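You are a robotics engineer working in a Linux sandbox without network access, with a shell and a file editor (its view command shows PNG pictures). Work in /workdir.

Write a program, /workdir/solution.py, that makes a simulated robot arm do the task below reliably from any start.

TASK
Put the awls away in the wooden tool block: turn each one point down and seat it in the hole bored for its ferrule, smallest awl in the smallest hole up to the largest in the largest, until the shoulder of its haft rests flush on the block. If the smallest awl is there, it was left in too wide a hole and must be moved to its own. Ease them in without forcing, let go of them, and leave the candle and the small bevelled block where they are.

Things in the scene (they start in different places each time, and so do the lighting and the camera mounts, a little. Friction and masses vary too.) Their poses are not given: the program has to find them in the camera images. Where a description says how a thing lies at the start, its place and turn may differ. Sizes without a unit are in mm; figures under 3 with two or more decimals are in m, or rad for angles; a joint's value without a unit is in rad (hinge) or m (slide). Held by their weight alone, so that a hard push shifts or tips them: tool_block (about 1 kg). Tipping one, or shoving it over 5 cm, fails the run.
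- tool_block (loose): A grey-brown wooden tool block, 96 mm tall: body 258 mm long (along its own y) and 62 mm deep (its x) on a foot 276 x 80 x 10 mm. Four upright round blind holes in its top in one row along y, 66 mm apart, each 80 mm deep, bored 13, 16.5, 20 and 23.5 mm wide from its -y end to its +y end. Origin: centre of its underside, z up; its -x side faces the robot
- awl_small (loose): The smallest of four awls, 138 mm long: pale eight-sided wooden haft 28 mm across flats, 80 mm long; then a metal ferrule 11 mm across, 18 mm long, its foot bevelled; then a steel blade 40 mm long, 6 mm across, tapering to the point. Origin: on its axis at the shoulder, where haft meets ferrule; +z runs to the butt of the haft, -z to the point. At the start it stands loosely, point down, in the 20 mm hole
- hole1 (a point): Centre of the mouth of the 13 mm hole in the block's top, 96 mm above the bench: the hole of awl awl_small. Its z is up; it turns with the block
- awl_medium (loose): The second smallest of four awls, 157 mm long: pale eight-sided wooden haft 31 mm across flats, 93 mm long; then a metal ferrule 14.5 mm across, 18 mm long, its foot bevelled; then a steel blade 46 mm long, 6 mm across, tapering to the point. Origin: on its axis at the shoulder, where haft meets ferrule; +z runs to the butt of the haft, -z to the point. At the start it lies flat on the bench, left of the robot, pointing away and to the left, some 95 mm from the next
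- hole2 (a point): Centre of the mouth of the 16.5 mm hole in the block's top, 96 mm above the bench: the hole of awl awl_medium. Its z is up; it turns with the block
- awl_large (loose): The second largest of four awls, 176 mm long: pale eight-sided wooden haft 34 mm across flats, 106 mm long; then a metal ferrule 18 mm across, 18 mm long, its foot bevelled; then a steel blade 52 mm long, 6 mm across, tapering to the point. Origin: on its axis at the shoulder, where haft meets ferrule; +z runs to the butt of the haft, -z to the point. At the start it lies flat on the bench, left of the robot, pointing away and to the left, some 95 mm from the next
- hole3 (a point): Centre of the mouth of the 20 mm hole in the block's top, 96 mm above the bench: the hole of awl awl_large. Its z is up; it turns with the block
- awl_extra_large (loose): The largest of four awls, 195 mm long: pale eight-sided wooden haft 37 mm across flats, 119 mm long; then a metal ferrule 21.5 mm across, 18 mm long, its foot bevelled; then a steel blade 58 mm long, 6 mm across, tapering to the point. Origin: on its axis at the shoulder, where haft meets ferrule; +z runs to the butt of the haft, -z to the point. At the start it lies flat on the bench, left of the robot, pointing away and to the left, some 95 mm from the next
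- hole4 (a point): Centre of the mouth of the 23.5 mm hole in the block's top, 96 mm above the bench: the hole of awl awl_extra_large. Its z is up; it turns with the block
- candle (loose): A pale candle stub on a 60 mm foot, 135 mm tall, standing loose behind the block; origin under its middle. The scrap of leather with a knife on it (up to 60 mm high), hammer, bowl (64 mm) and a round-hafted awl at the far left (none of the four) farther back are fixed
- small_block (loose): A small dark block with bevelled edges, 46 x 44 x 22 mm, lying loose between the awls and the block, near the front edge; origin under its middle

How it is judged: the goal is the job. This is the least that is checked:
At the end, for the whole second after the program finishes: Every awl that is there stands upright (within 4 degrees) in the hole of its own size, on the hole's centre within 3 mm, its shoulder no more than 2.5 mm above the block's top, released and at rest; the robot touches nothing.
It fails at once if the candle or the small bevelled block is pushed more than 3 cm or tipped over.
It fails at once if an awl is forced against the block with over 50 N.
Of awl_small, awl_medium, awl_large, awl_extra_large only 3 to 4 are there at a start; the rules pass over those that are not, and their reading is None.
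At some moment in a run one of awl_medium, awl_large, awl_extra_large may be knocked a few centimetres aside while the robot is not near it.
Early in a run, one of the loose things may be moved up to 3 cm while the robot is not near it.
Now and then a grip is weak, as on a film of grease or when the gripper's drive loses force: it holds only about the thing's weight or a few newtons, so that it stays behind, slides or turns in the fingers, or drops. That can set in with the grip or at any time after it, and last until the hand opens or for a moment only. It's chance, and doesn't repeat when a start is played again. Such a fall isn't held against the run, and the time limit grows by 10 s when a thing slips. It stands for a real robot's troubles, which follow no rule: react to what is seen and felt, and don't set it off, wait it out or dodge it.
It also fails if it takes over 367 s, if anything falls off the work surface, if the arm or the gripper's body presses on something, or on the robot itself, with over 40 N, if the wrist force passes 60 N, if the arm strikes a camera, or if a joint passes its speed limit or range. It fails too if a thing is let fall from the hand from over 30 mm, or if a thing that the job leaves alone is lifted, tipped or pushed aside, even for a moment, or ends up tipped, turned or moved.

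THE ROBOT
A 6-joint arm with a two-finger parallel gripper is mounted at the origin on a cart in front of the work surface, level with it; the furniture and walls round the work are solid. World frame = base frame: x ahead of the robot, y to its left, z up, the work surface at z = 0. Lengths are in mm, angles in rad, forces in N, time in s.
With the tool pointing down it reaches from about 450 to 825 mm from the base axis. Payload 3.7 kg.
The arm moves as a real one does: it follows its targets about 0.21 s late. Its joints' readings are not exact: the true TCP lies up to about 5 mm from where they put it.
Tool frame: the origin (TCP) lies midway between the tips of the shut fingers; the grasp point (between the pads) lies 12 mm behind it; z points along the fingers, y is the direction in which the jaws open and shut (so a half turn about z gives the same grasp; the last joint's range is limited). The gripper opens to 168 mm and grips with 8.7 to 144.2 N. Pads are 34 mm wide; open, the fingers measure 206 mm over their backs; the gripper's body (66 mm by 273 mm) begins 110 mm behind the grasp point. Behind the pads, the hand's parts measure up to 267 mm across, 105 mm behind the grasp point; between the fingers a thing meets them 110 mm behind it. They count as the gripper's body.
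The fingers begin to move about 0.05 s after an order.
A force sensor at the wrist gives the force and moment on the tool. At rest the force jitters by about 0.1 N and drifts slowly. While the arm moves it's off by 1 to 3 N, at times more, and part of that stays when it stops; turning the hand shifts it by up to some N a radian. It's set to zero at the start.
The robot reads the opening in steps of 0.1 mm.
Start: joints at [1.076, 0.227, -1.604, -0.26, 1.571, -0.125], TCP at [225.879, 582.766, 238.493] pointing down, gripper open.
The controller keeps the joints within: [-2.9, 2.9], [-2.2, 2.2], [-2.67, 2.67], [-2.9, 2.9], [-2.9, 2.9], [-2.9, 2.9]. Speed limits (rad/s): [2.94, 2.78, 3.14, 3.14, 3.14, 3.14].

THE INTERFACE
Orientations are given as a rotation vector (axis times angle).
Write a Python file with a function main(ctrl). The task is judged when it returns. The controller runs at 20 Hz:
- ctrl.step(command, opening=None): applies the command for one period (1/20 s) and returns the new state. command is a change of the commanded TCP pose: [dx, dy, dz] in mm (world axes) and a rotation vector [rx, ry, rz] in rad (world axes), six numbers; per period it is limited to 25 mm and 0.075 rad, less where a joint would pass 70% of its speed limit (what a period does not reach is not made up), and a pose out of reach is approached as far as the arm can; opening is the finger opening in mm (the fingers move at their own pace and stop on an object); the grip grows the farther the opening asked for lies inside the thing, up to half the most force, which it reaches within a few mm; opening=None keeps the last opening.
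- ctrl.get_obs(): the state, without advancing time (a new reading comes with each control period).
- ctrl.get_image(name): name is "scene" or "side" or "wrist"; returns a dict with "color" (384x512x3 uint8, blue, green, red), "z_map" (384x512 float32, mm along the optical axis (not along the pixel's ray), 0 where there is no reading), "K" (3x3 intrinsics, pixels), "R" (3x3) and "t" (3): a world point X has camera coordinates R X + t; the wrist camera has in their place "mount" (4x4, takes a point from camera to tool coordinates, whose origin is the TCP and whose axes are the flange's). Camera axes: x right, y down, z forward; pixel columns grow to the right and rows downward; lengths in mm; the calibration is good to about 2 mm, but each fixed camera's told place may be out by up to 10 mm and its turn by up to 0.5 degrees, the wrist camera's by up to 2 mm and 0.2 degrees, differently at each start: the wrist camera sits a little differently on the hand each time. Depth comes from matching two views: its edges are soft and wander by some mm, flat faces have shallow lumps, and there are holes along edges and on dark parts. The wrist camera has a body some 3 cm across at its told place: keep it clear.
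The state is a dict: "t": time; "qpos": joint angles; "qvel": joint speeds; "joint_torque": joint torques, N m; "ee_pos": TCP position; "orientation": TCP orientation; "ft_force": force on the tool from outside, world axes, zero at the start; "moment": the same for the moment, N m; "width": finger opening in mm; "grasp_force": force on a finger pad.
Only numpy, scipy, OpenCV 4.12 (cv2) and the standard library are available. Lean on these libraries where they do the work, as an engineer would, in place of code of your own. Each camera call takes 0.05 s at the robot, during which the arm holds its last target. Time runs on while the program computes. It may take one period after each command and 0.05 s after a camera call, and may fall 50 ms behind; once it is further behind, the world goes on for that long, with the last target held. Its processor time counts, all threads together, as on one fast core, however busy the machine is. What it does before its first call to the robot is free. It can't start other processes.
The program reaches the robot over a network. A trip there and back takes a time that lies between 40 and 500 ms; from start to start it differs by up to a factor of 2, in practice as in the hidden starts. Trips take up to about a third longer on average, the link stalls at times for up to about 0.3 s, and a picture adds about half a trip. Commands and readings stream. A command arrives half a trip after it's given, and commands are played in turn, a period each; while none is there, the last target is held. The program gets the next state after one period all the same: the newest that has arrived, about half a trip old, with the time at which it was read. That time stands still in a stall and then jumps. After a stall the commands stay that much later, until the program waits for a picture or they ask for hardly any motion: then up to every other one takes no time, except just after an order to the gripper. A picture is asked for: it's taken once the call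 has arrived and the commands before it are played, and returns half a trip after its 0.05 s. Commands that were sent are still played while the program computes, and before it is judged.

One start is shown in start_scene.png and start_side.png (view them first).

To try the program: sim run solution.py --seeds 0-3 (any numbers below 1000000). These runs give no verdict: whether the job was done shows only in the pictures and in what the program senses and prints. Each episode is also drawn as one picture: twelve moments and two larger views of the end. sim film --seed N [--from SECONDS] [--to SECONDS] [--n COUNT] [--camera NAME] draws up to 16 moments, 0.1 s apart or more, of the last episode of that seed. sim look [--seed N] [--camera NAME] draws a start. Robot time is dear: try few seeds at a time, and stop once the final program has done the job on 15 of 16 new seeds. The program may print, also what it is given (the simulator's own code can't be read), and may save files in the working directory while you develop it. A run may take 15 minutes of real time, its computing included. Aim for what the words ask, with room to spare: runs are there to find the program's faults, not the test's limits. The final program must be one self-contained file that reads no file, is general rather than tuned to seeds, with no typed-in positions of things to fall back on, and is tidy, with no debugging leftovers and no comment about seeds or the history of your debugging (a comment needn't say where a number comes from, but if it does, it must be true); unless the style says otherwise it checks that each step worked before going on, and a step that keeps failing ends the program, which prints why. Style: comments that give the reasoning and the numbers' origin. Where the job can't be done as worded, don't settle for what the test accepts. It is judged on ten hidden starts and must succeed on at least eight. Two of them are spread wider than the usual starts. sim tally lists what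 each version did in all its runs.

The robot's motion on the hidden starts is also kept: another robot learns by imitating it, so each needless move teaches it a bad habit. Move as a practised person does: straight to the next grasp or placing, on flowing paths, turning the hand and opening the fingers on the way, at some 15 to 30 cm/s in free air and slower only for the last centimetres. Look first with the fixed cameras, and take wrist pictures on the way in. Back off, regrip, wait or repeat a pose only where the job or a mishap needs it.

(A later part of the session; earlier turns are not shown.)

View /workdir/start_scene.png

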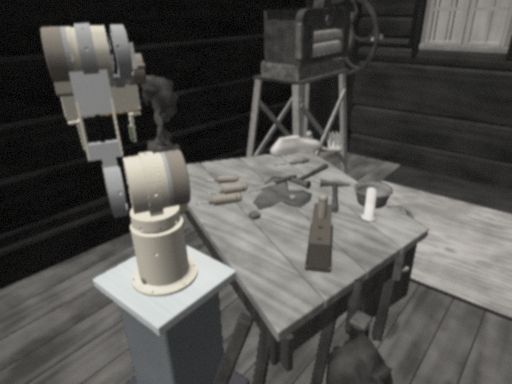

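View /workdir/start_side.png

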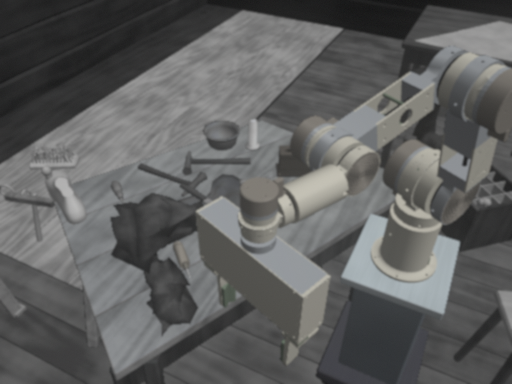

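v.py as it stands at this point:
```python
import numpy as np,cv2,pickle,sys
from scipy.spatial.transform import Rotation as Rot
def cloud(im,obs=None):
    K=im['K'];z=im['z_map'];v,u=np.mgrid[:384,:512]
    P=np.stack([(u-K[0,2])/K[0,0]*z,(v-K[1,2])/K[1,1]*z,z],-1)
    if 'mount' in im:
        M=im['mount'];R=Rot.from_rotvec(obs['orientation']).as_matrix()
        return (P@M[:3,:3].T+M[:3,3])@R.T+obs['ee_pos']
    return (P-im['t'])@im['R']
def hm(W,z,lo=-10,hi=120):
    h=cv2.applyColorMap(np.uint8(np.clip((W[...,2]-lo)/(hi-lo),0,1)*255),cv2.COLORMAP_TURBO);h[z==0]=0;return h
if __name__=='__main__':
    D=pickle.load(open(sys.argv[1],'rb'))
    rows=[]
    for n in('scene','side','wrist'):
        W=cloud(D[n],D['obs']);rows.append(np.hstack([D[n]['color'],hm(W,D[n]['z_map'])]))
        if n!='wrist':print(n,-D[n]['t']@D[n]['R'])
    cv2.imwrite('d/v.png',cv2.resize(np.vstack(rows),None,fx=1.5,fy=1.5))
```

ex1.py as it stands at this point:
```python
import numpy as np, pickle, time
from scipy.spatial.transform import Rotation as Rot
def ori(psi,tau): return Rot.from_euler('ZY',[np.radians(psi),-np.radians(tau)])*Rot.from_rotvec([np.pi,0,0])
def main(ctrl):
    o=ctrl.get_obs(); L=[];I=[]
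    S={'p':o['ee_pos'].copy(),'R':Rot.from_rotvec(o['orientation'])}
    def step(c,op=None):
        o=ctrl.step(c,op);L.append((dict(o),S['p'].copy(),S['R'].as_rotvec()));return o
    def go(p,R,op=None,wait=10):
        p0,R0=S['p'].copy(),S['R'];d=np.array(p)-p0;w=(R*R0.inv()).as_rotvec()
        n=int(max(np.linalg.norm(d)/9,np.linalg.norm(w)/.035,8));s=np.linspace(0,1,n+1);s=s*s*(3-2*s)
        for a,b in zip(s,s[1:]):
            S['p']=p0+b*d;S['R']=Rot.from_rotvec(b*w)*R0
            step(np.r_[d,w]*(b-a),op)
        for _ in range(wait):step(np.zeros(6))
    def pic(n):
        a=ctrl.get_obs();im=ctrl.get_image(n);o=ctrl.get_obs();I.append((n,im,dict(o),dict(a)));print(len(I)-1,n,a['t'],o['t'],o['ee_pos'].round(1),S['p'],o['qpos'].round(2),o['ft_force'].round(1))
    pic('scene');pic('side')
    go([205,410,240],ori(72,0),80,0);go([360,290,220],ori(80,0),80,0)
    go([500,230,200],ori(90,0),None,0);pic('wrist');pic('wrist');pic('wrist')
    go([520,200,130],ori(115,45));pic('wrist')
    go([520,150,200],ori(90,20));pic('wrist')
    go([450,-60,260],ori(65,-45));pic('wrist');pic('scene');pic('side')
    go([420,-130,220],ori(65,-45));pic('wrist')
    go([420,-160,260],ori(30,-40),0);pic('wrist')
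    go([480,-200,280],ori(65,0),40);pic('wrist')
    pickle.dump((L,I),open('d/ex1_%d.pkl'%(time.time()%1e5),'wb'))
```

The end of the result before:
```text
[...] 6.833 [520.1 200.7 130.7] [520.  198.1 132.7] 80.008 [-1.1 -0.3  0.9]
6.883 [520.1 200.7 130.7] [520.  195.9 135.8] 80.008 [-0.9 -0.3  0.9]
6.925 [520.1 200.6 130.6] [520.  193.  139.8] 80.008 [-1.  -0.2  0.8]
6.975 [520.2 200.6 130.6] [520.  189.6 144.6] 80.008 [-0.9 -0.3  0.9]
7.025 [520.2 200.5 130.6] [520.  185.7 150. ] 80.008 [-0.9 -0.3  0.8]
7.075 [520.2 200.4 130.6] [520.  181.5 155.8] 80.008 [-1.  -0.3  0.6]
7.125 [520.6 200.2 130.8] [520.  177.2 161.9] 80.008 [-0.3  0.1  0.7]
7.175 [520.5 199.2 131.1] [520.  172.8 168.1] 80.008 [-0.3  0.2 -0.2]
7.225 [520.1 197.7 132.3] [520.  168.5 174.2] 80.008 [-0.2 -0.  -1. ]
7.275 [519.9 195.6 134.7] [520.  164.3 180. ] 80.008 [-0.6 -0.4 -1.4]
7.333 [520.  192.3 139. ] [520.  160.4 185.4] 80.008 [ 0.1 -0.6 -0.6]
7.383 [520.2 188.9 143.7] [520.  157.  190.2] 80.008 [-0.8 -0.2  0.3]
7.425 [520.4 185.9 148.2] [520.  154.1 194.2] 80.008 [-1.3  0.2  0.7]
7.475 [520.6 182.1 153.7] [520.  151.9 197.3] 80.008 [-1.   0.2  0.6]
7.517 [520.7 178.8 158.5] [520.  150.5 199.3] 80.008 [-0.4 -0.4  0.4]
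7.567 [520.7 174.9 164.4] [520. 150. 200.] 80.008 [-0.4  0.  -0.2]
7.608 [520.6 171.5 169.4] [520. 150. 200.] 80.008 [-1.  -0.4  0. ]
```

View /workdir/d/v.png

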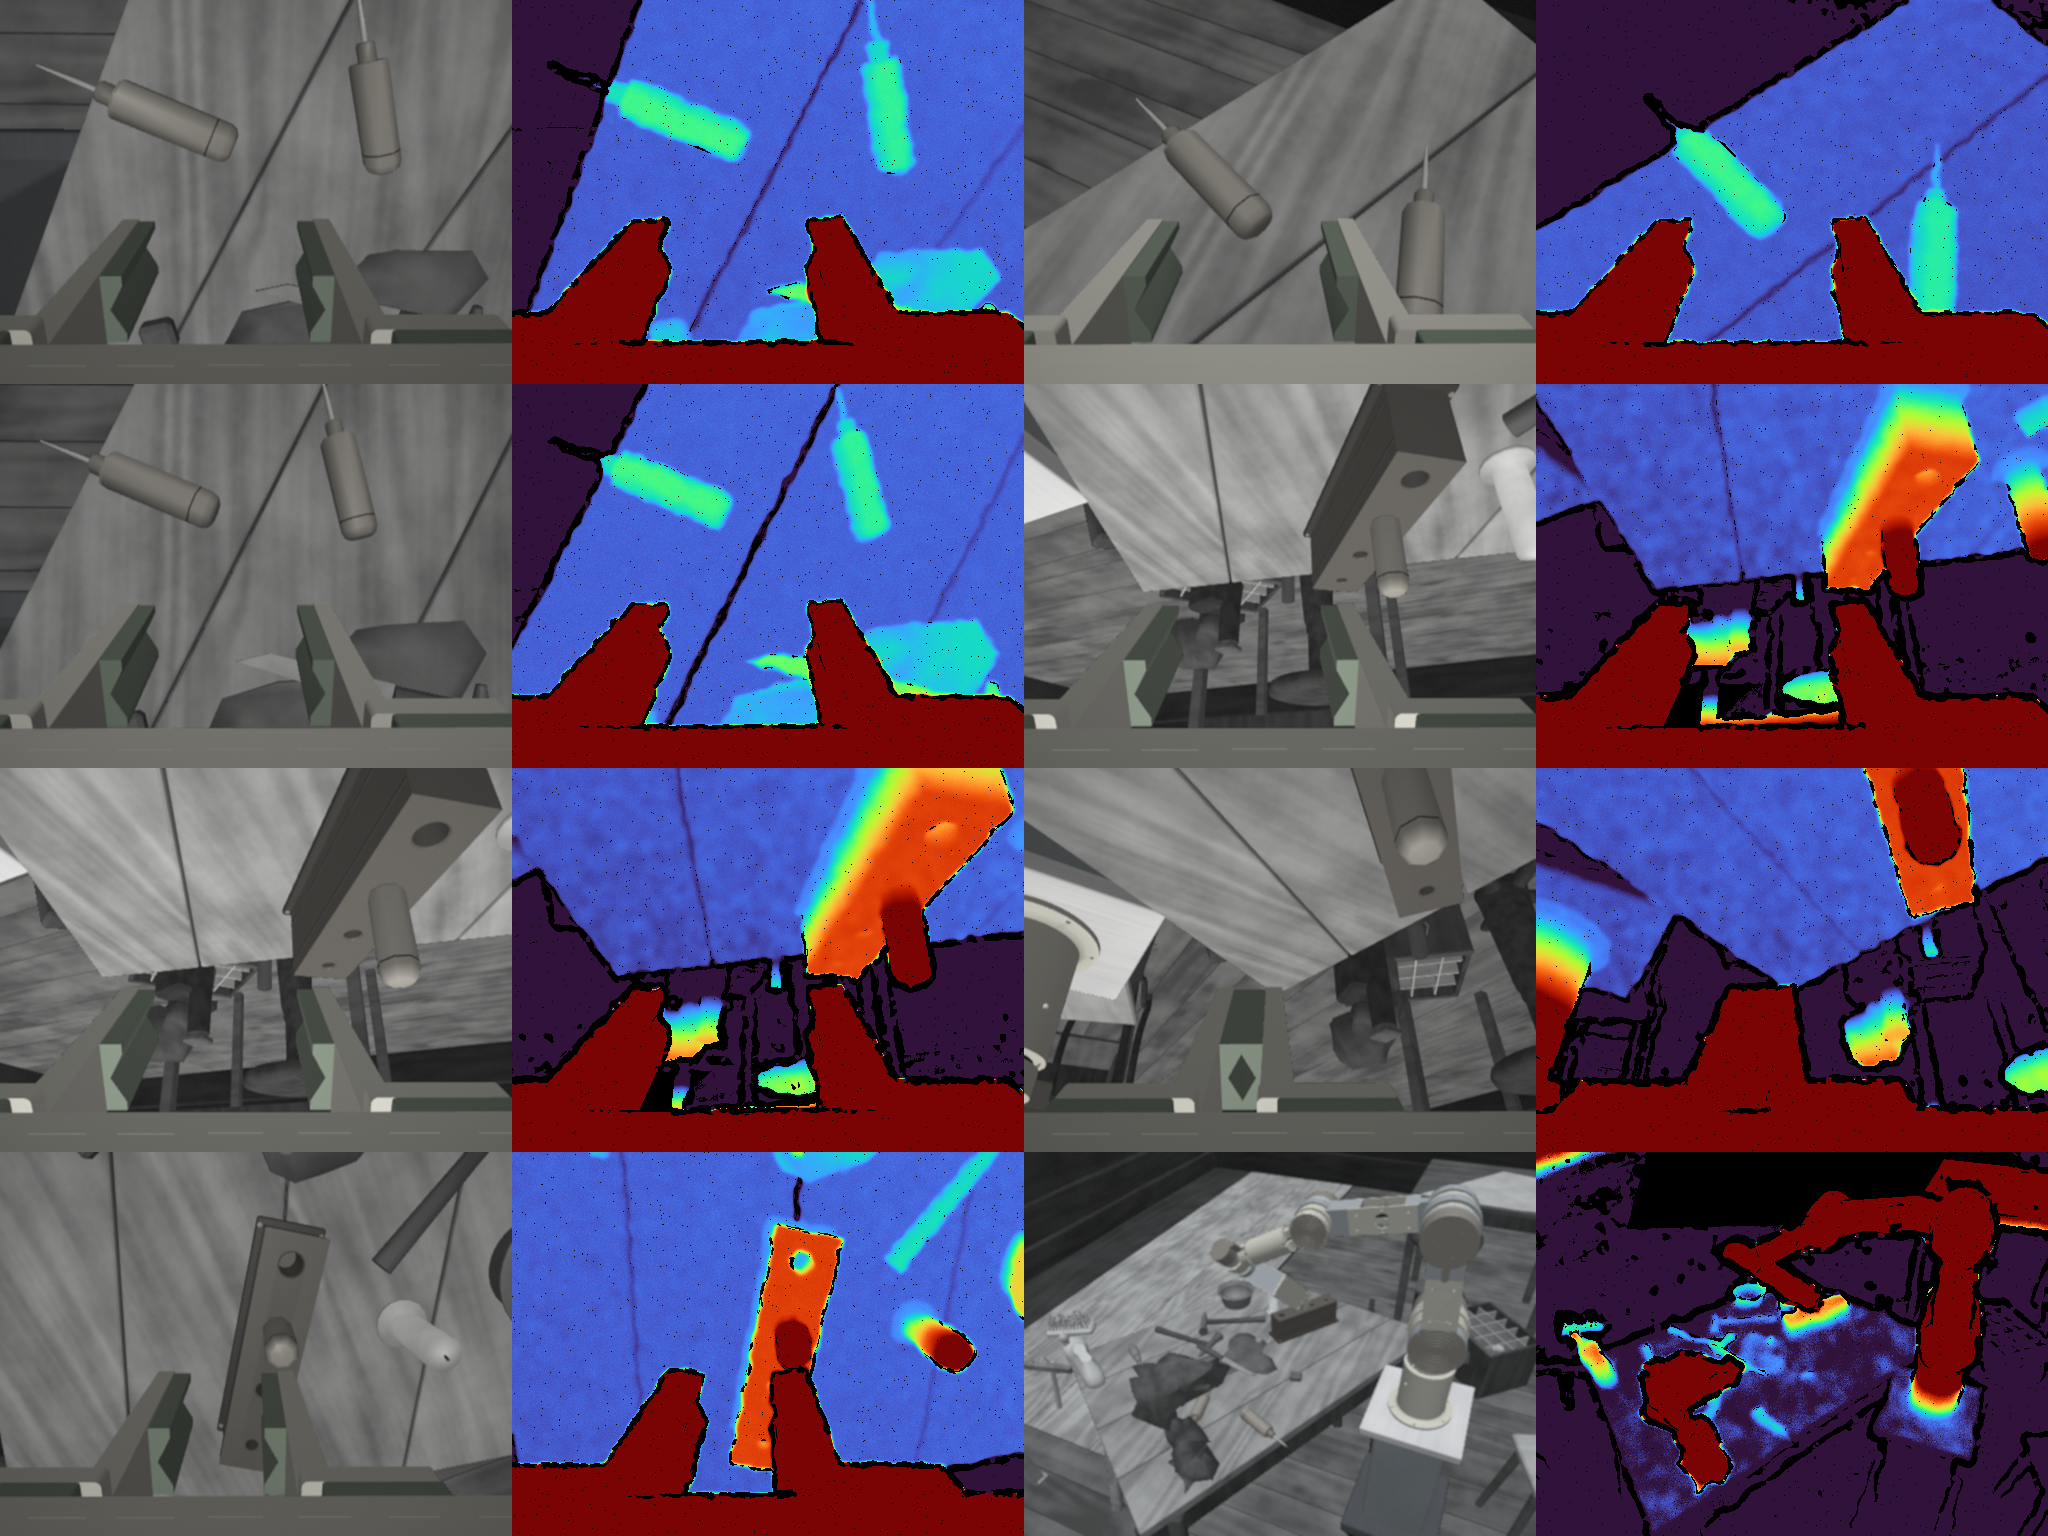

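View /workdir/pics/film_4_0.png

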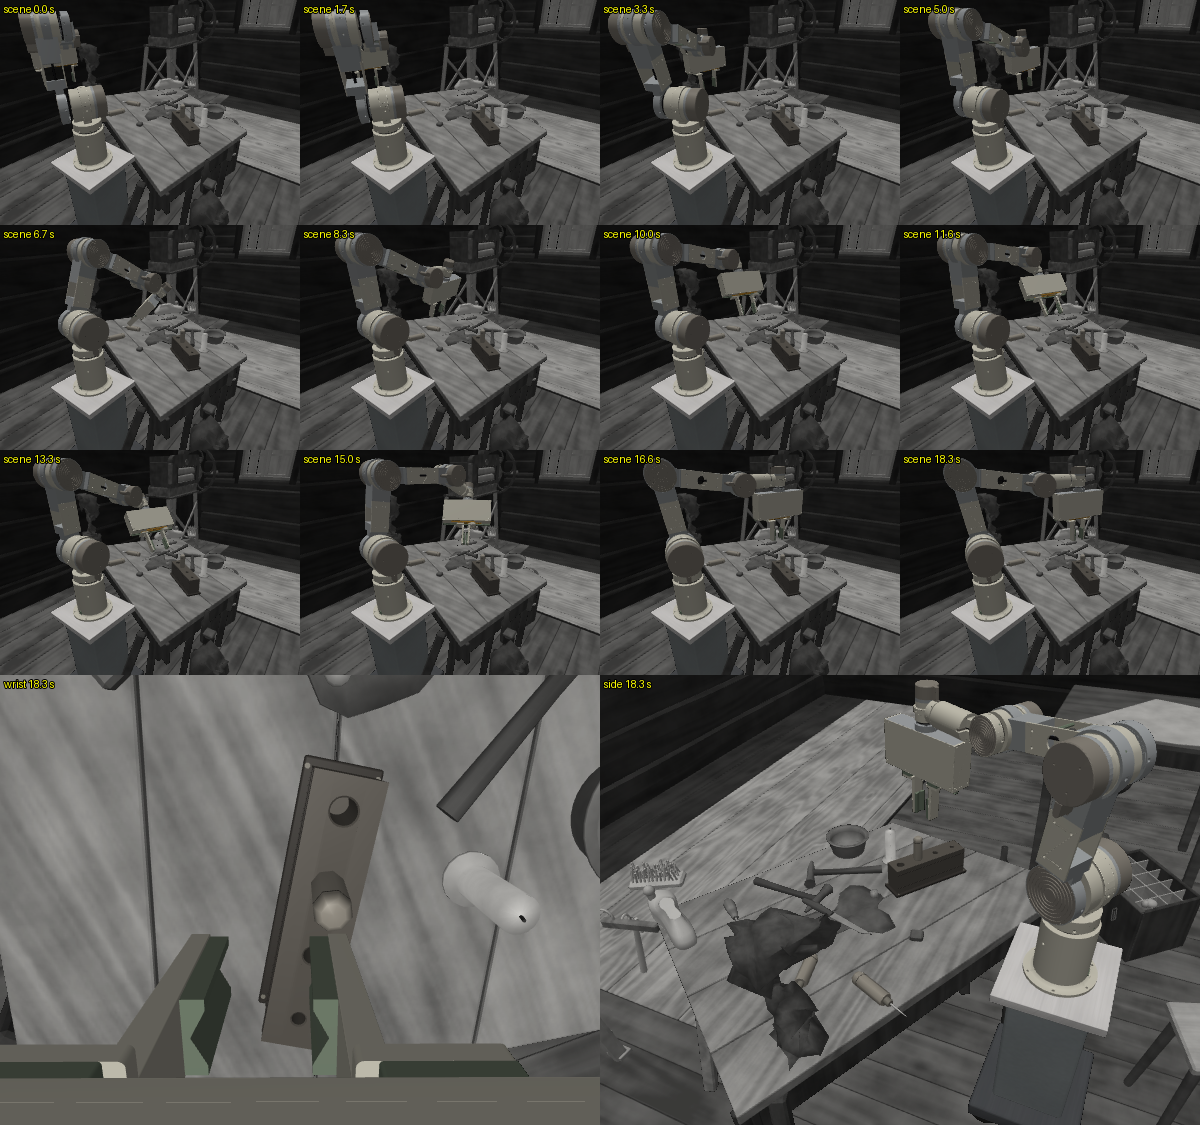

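```bash
cd /workdir; python3 - <<'E'
s=open('ex1.py').read()
a=s.index("    go([205");b=s.index("    pickle.dump")
s=s[:a]+"    go([205,410,240],ori(72,0),None,0);go([490,215,250],ori(70,0),None,5);pic('wrist')\n    pickle.dump((L,I),open('d/sv_%d.pkl'%(I[0][1]['t'][0]*-1000),'wb'));print(int(I[0][1]['t'][0]*-1000))\n"
s=s.replace(";print(len(I)-1,n,a['t'],o['t'],o['ee_pos'].round(1),S['p'],o['qpos'].round(2),o['ft_force'].round(1))","")
open('ex2.py','w').write(s)
E
sim run ex2.py --seeds 1-10 | grep -v -e peaks -e printed -e drawn
cat > v6.py <<'E'
from v import *
import glob
t=[]
for f in sorted(glob.glob('d/sv_*')):
    L,I=pickle.load(open(f,'rb'))
    a=cv2.resize(I[0][1]['color'][130:310,170:410],(512,384),interpolation=cv2.INTER_CUBIC);b=I[2][1]['color']
    x=cv2.convertScaleAbs(np.hstack([a,b]),alpha=1.3);cv2.putText(x,f,(5,20),0,.6,(0,255,255));t.append(x)
cv2.imwrite('d/v.png',np.vstack([np.hstack(t[i:i+2]) for i in range(0,len(t),2)]))
E
python3 v6.py
```

View /workdir/d/v.png

```text
seed 1: ran (5.28 s)
    299966
seed 2: ran (5.52 s)
    299707
seed 3: ran (5.24 s)
    291930
seed 4: ran (5.37 s)
    299144
seed 5: ran (5.45 s)
    289161
seed 6: ran (5.2 s)
    285188
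seed 7: ran (5.2 s)
    303337
seed 8: ran (5.41 s)
    314747
seed 9: ran (5.48 s)
    288607
seed 10: ran (5.49 s)
    304887
10 run
```

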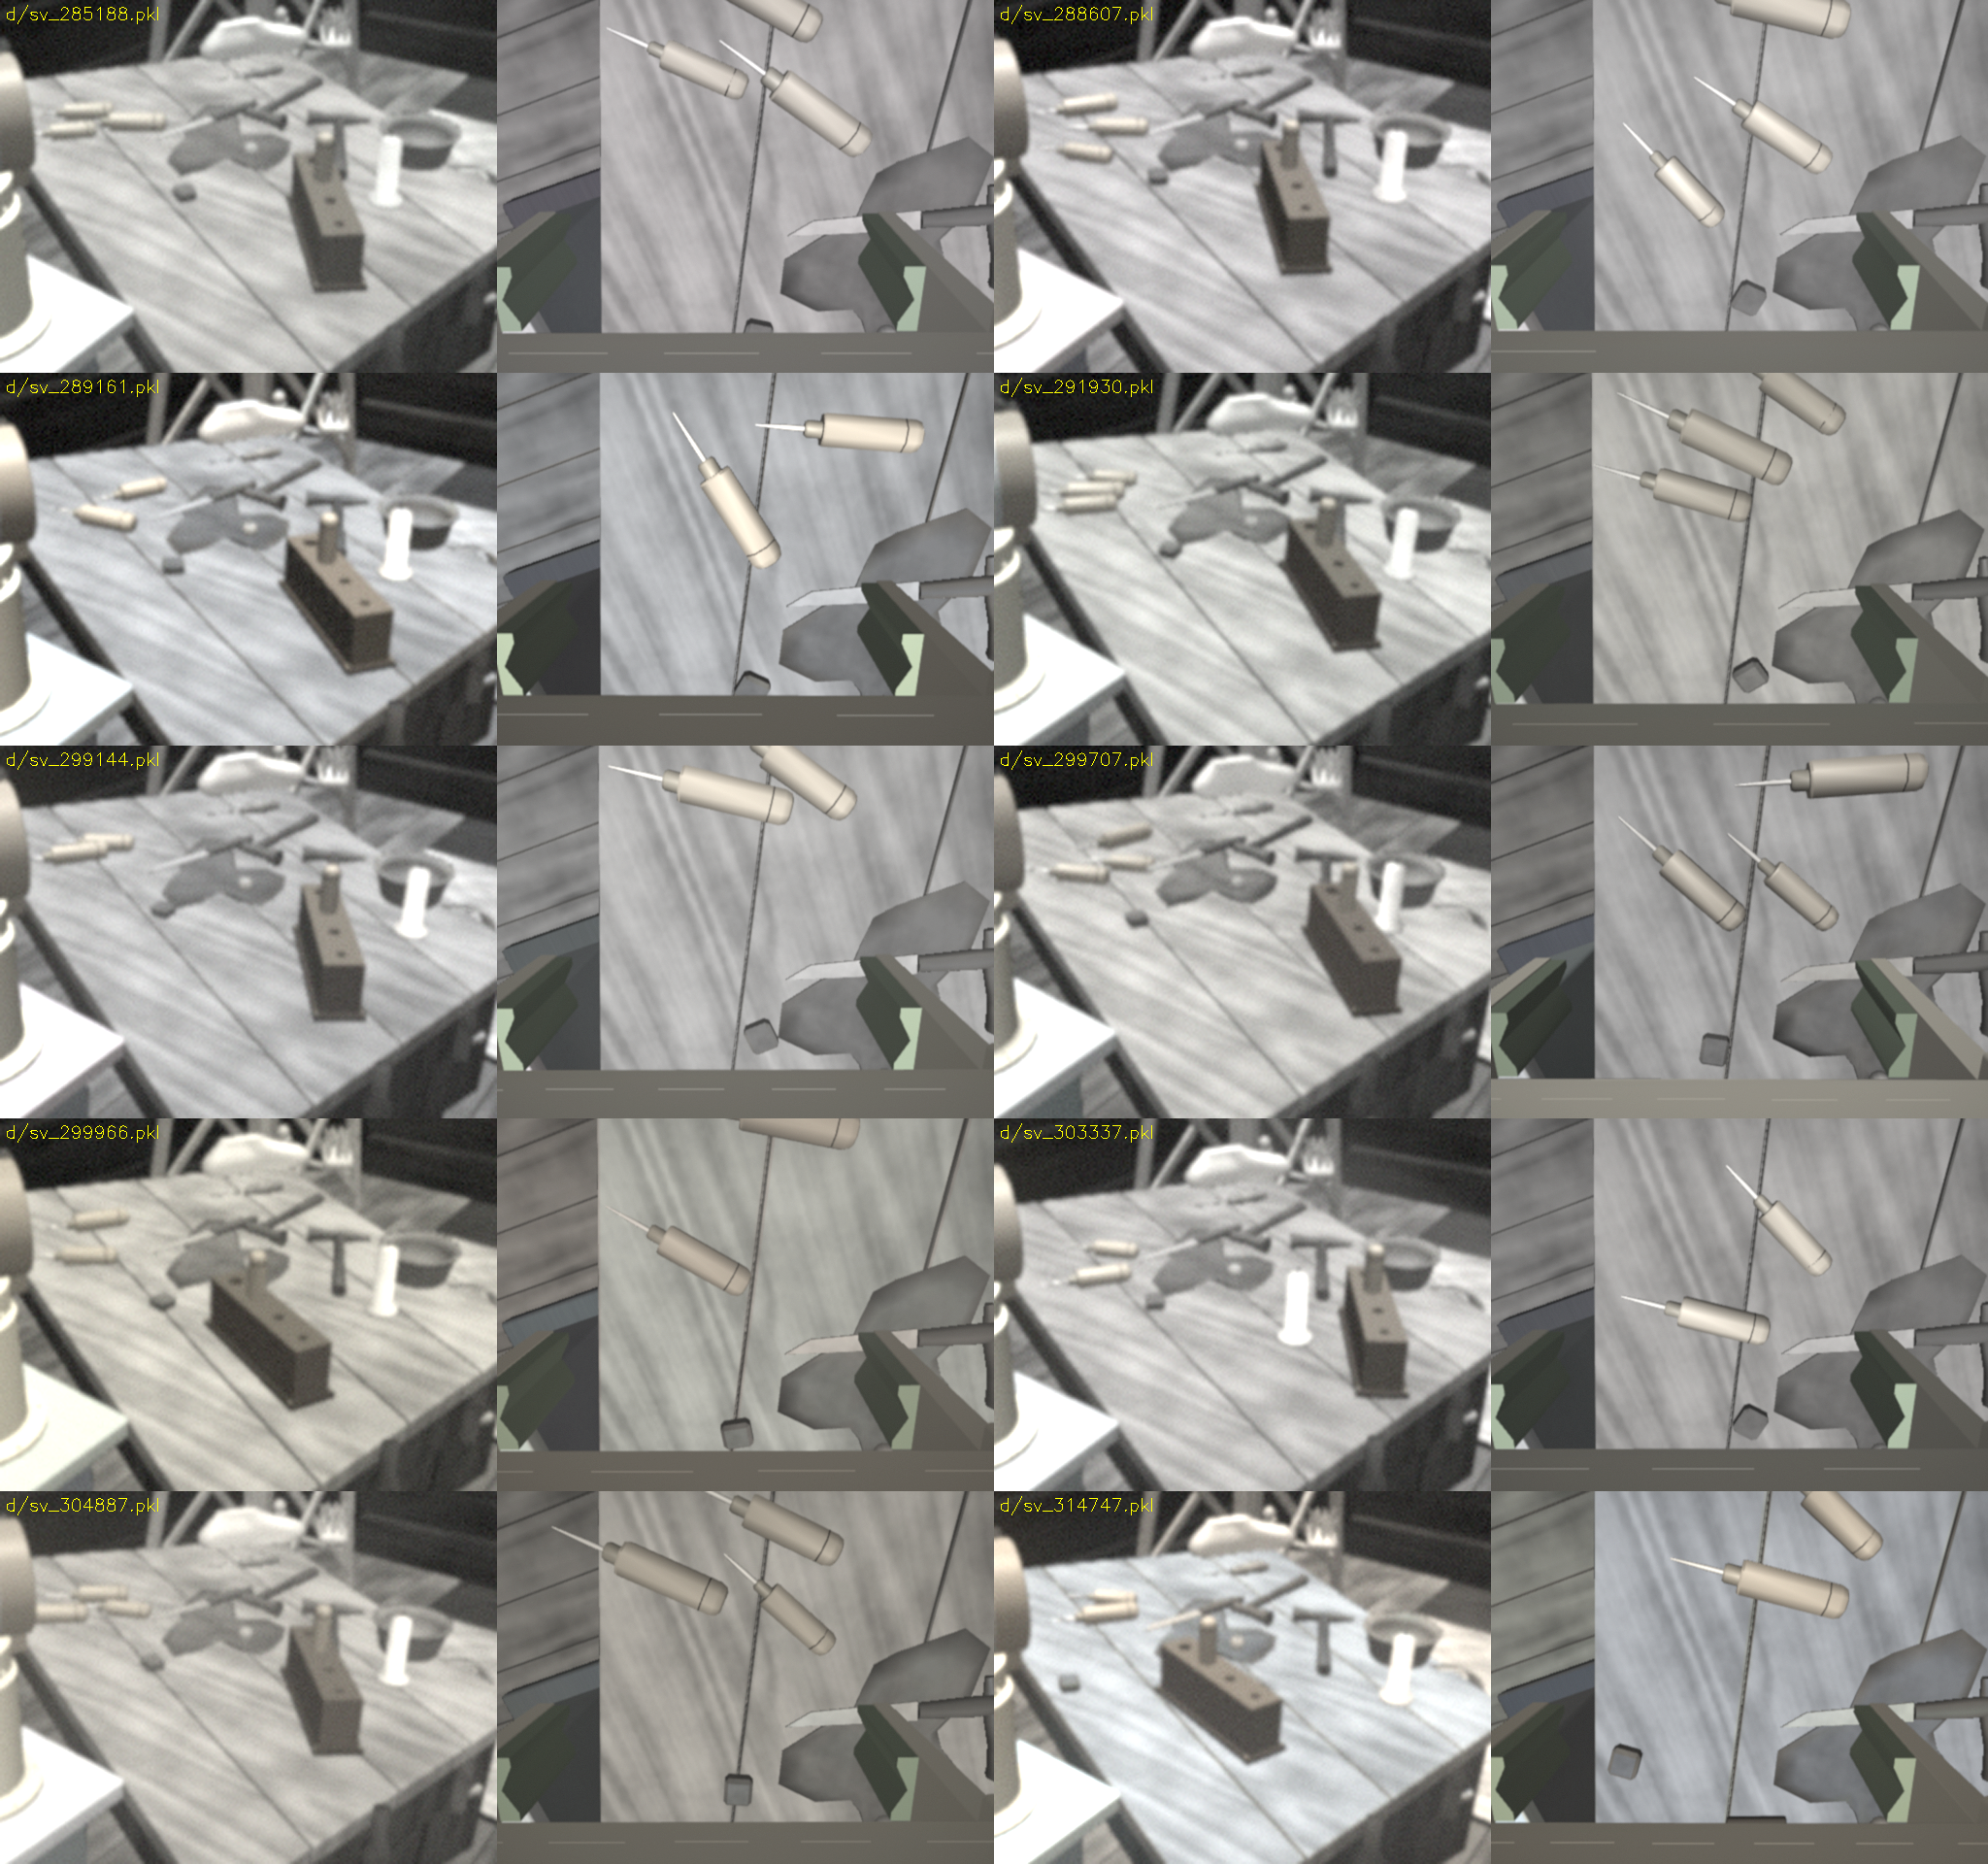

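```bash
cd /workdir; cat > v7.py <<'E'
from v import *
import glob
t=[]
def warm(c,s):
    c=cv2.GaussianBlur(c.astype(np.float32),(0,0),s);return (c[...,2]-c[...,0])/(c.mean(2)+5)
for f in sorted(glob.glob('d/sv_*'))[::2]:
    L,I=pickle.load(open(f,'rb'));r=[]
    for k in (0,2):
        im=I[k][1];W=cloud(im,I[k][2]);w=warm(im['color'],1 if k==0 else .7)
        b=(np.abs(W[...,2])<12)&(im['z_map']>0)&(W[...,0]>300)&(W[...,0]<900)&(np.abs(W[...,1])<500)
        A=np.c_[W[b][:,:2]-[500,200],np.ones(b.sum())];pl=np.linalg.lstsq(A,W[b][:,2],rcond=None)[0]
        print(f,k,np.median(w[b]).round(3),w[b].std().round(3),pl.round(4),(A@pl-W[b][:,2]).std().round(2))
        w=w-np.median(w[b]);x=cv2.applyColorMap(np.uint8(np.clip(w/.25+.2,0,1)*255),cv2.COLORMAP_TURBO);h=hm(W,im['z_map'],-10,50)
        for y in(x,h):r.append(cv2.resize(y[130:310,170:410],(512,384),interpolation=cv2.INTER_NEAREST) if k==0 else y)
    t.append(np.hstack(r))
cv2.imwrite('d/v.png',np.vstack(t))
L,I=pickle.load(open('d/ex1_23071.pkl','rb'))
for k in(2,3,4,5,6,7,10,12):
    im=I[k][1];W=cloud(im,I[k][2]);b=(np.abs(W[...,2])<10)&(im['z_map']>0);t=(np.abs(W[...,2]-96)<5)
    print(k,np.median(W[b][:,2]),np.median(W[t][:,2]),np.median(im['color'][t],0))
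im=I[5][1];P=cloud(im,dict(orientation=np.zeros(3),ee_pos=np.zeros(3)));P=P[(im['z_map']>0)&(P[...,2]<10)]
b=np.zeros((700,1800,3),np.uint8)
for k,(i,j) in enumerate(((1,2),(0,2),(1,0))):
    Q=P if k<2 else P[P[:,2]>-60]
    u=(Q[:,i]*4+300).astype(int);v=(-Q[:,j]*4+(100 if k<2 else 350)).astype(int);o=(u>0)&(u<600)&(v>0)&(v<700);b[v[o],u[o]+600*k]=255
for i in range(20,1800,40):b[::4,i]=(0,0,200)
for i in range(20,700,40):b[i,:1200:4]=(0,0,200)
cv2.imwrite('d/v3.png',b)
E
python3 v7.py
```

View /workdir/d/v.png

View /workdir/d/v3.png

```text
d/sv_285188.pkl 0 0.022 0.002 [-2.2000e-03 -9.0000e-04  7.8863e+00] 3.24
d/sv_285188.pkl 2 0.014 0.002 [4.3000e-03 3.5000e-03 4.1108e+00] 1.64
d/sv_289161.pkl 0 -0.02 0.028 [ 4.7000e-03  7.0000e-04 -4.2618e+00] 5.32
d/sv_289161.pkl 2 -0.022 0.006 [6.3000e-03 3.7000e-03 5.8953e+00] 1.64
d/sv_299144.pkl 0 0.001 0.009 [-1.0000e-03  8.0000e-04 -1.3326e+00] 4.45
d/sv_299144.pkl 2 0.009 0.003 [4.8000e-03 2.7000e-03 3.9981e+00] 1.64
d/sv_299966.pkl 0 0.075 0.009 [ 0.003   0.0037 -1.2159] 4.64
d/sv_299966.pkl 2 0.044 0.005 [4.9000e-03 2.9000e-03 3.3223e+00] 1.62
d/sv_304887.pkl 0 0.059 0.003 [3.5000e-03 4.9000e-03 6.4801e+00] 3.3
d/sv_304887.pkl 2 0.068 0.003 [0.0044 0.0038 3.4057] 1.7
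2 0.7695279800896344 96.76097565929274 [107. 107. 107.]
3 4.05114129754773 98.86554666113723 [107.5 108.5 108.5]
4 4.476528102909768 95.6765297945522 [ 99. 100.  99.]
5 3.227985780404069 95.6229201041716 [65.5 70.  66. ]
6 4.896352291854271 94.53984241637356 [82. 85. 83.]
7 2.903662074023657 99.1901828000668 [ 97. 103. 107.]
10 2.657829058589897 99.69581522082919 [ 96. 102. 105.]
12 4.489845451521262 99.86613723499377 [83. 87. 89.]
```

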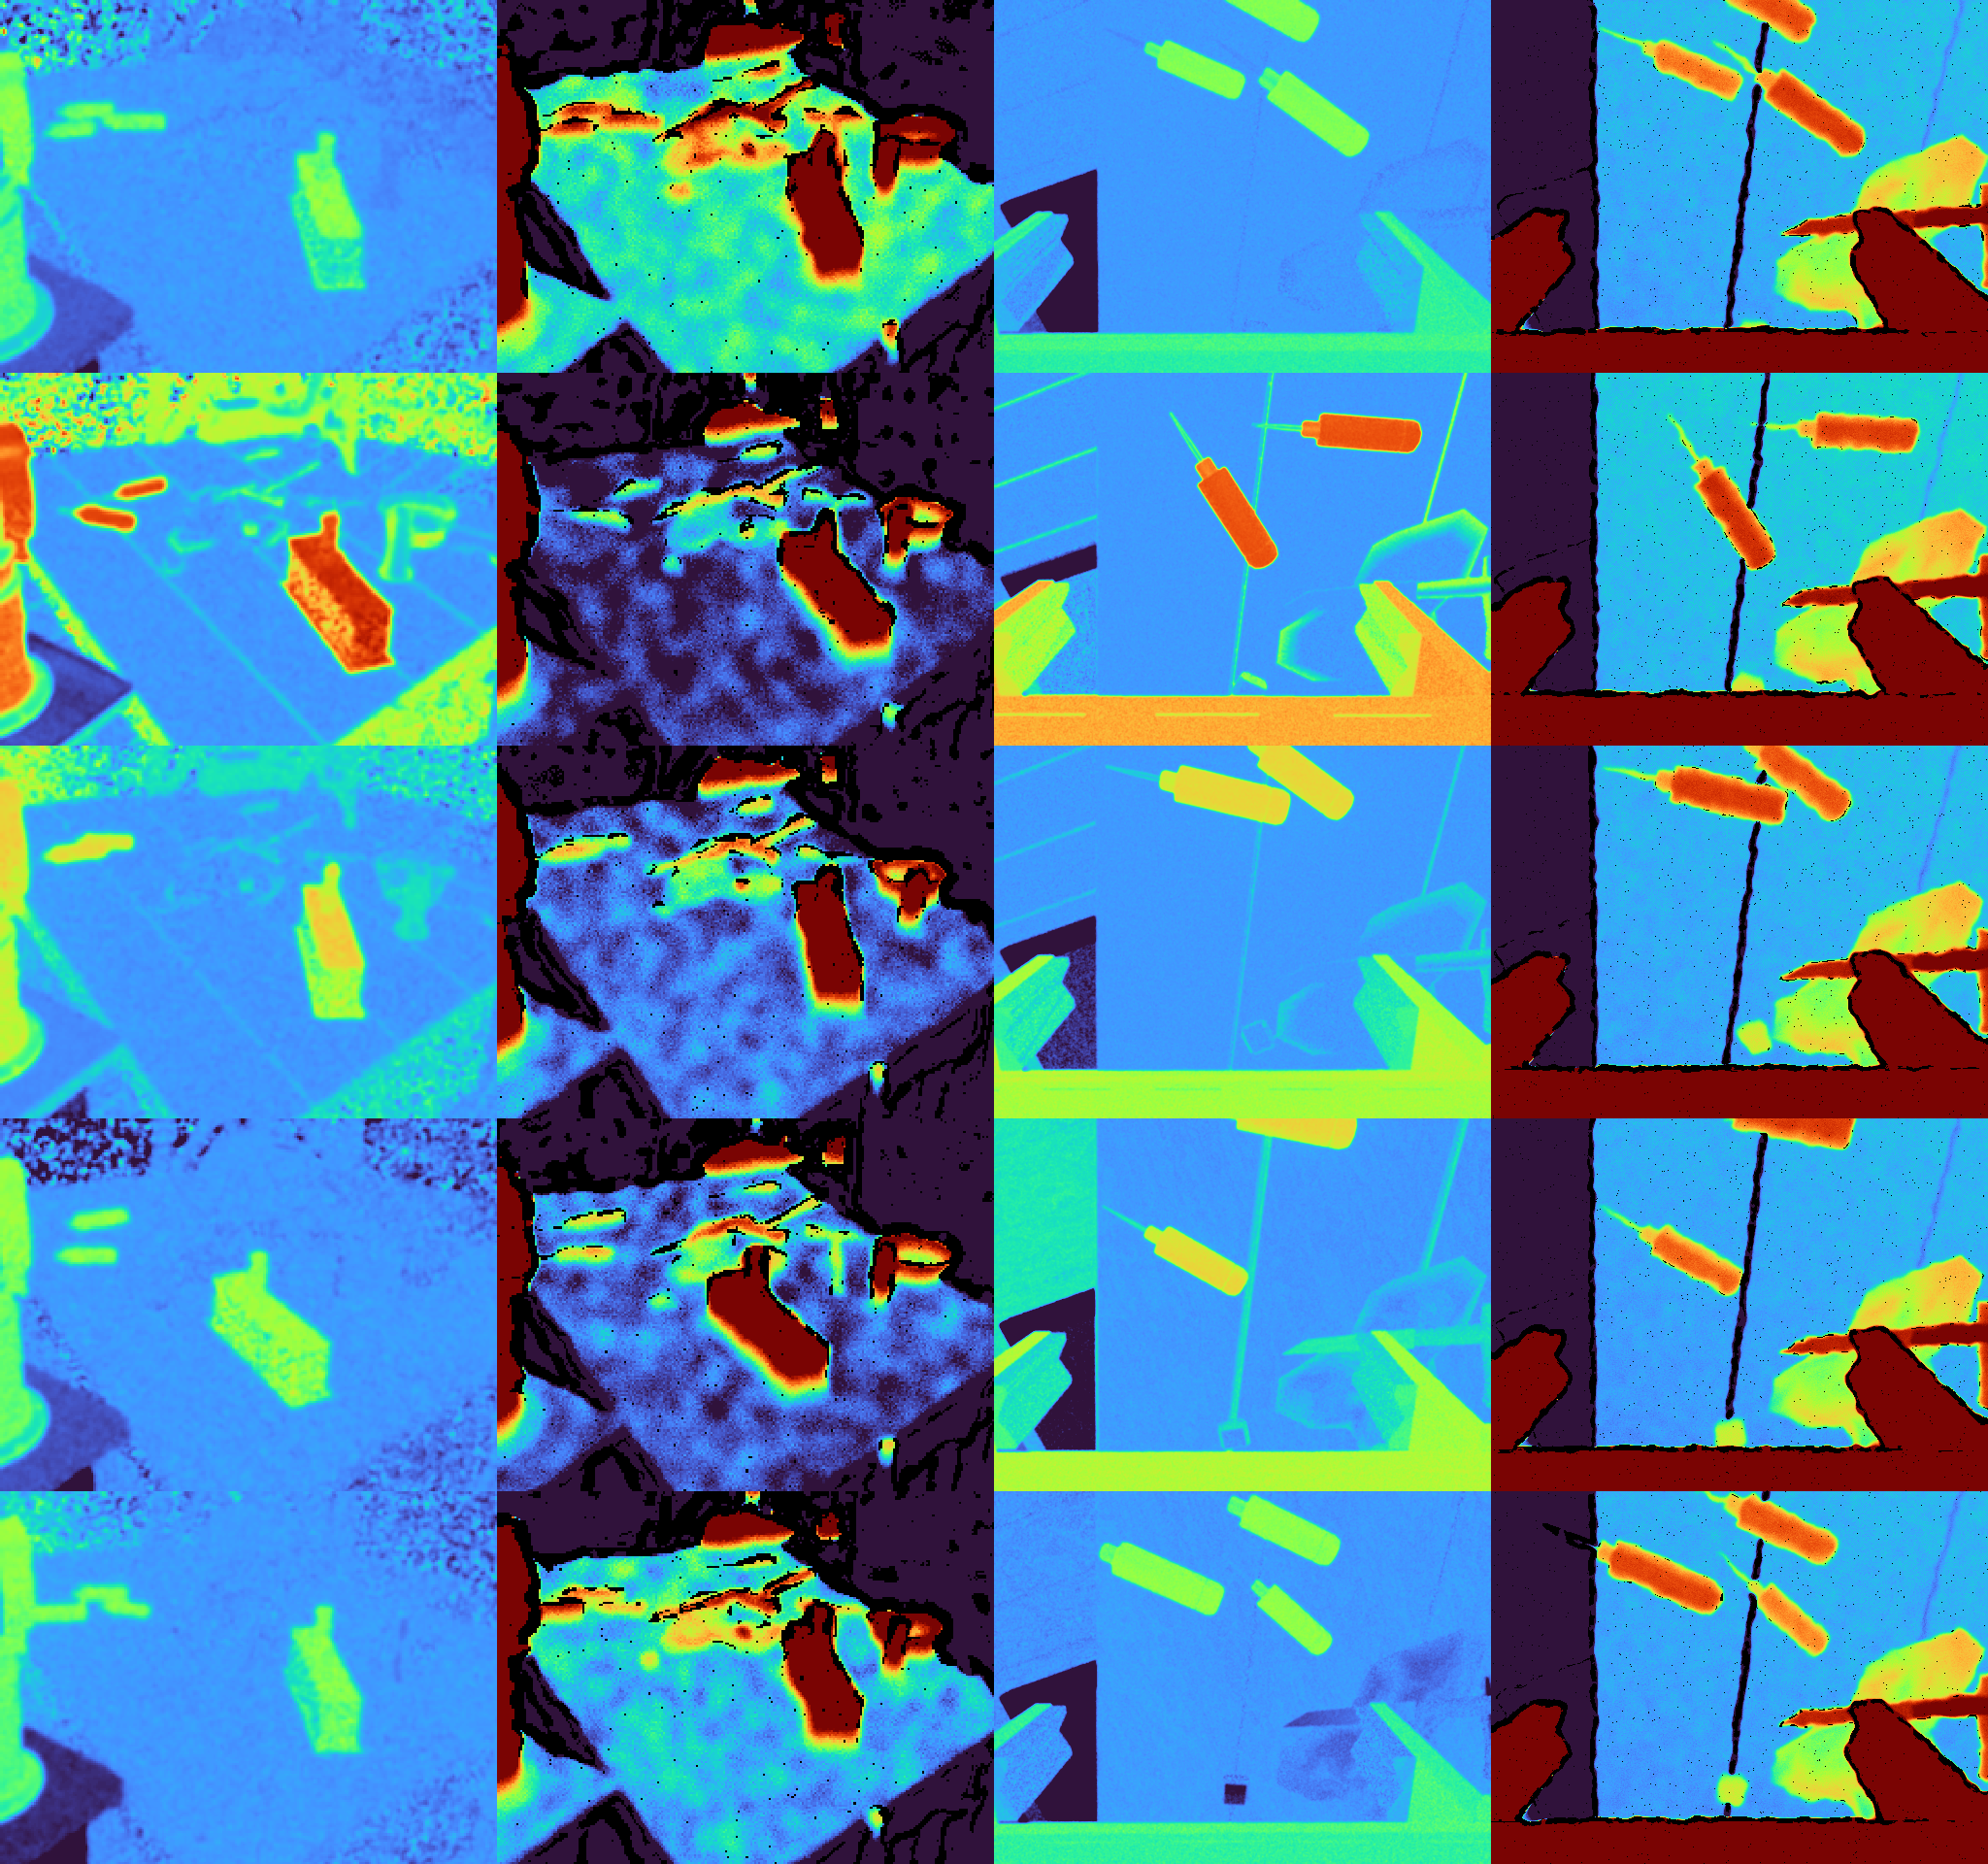

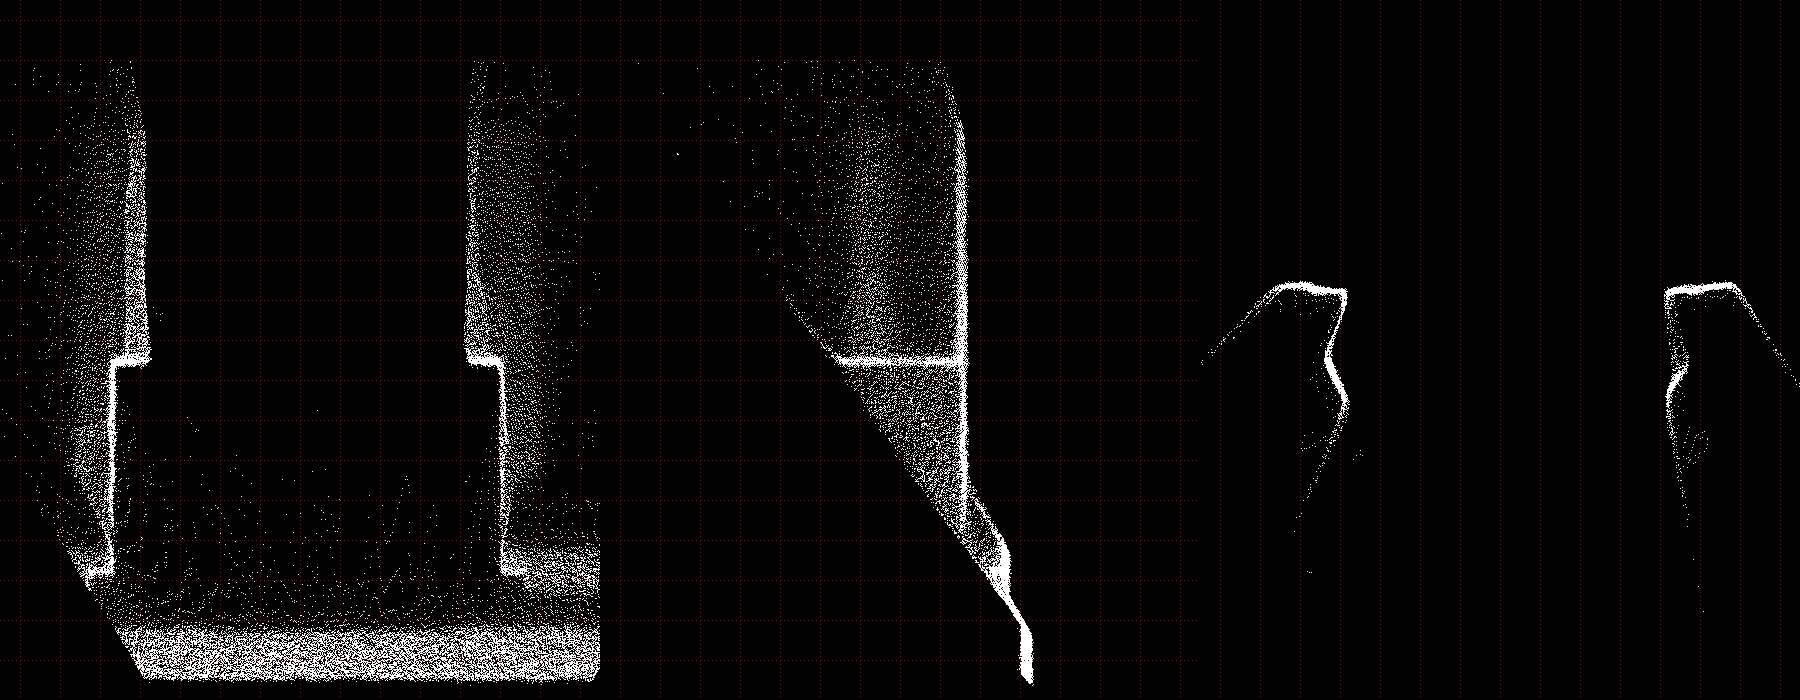

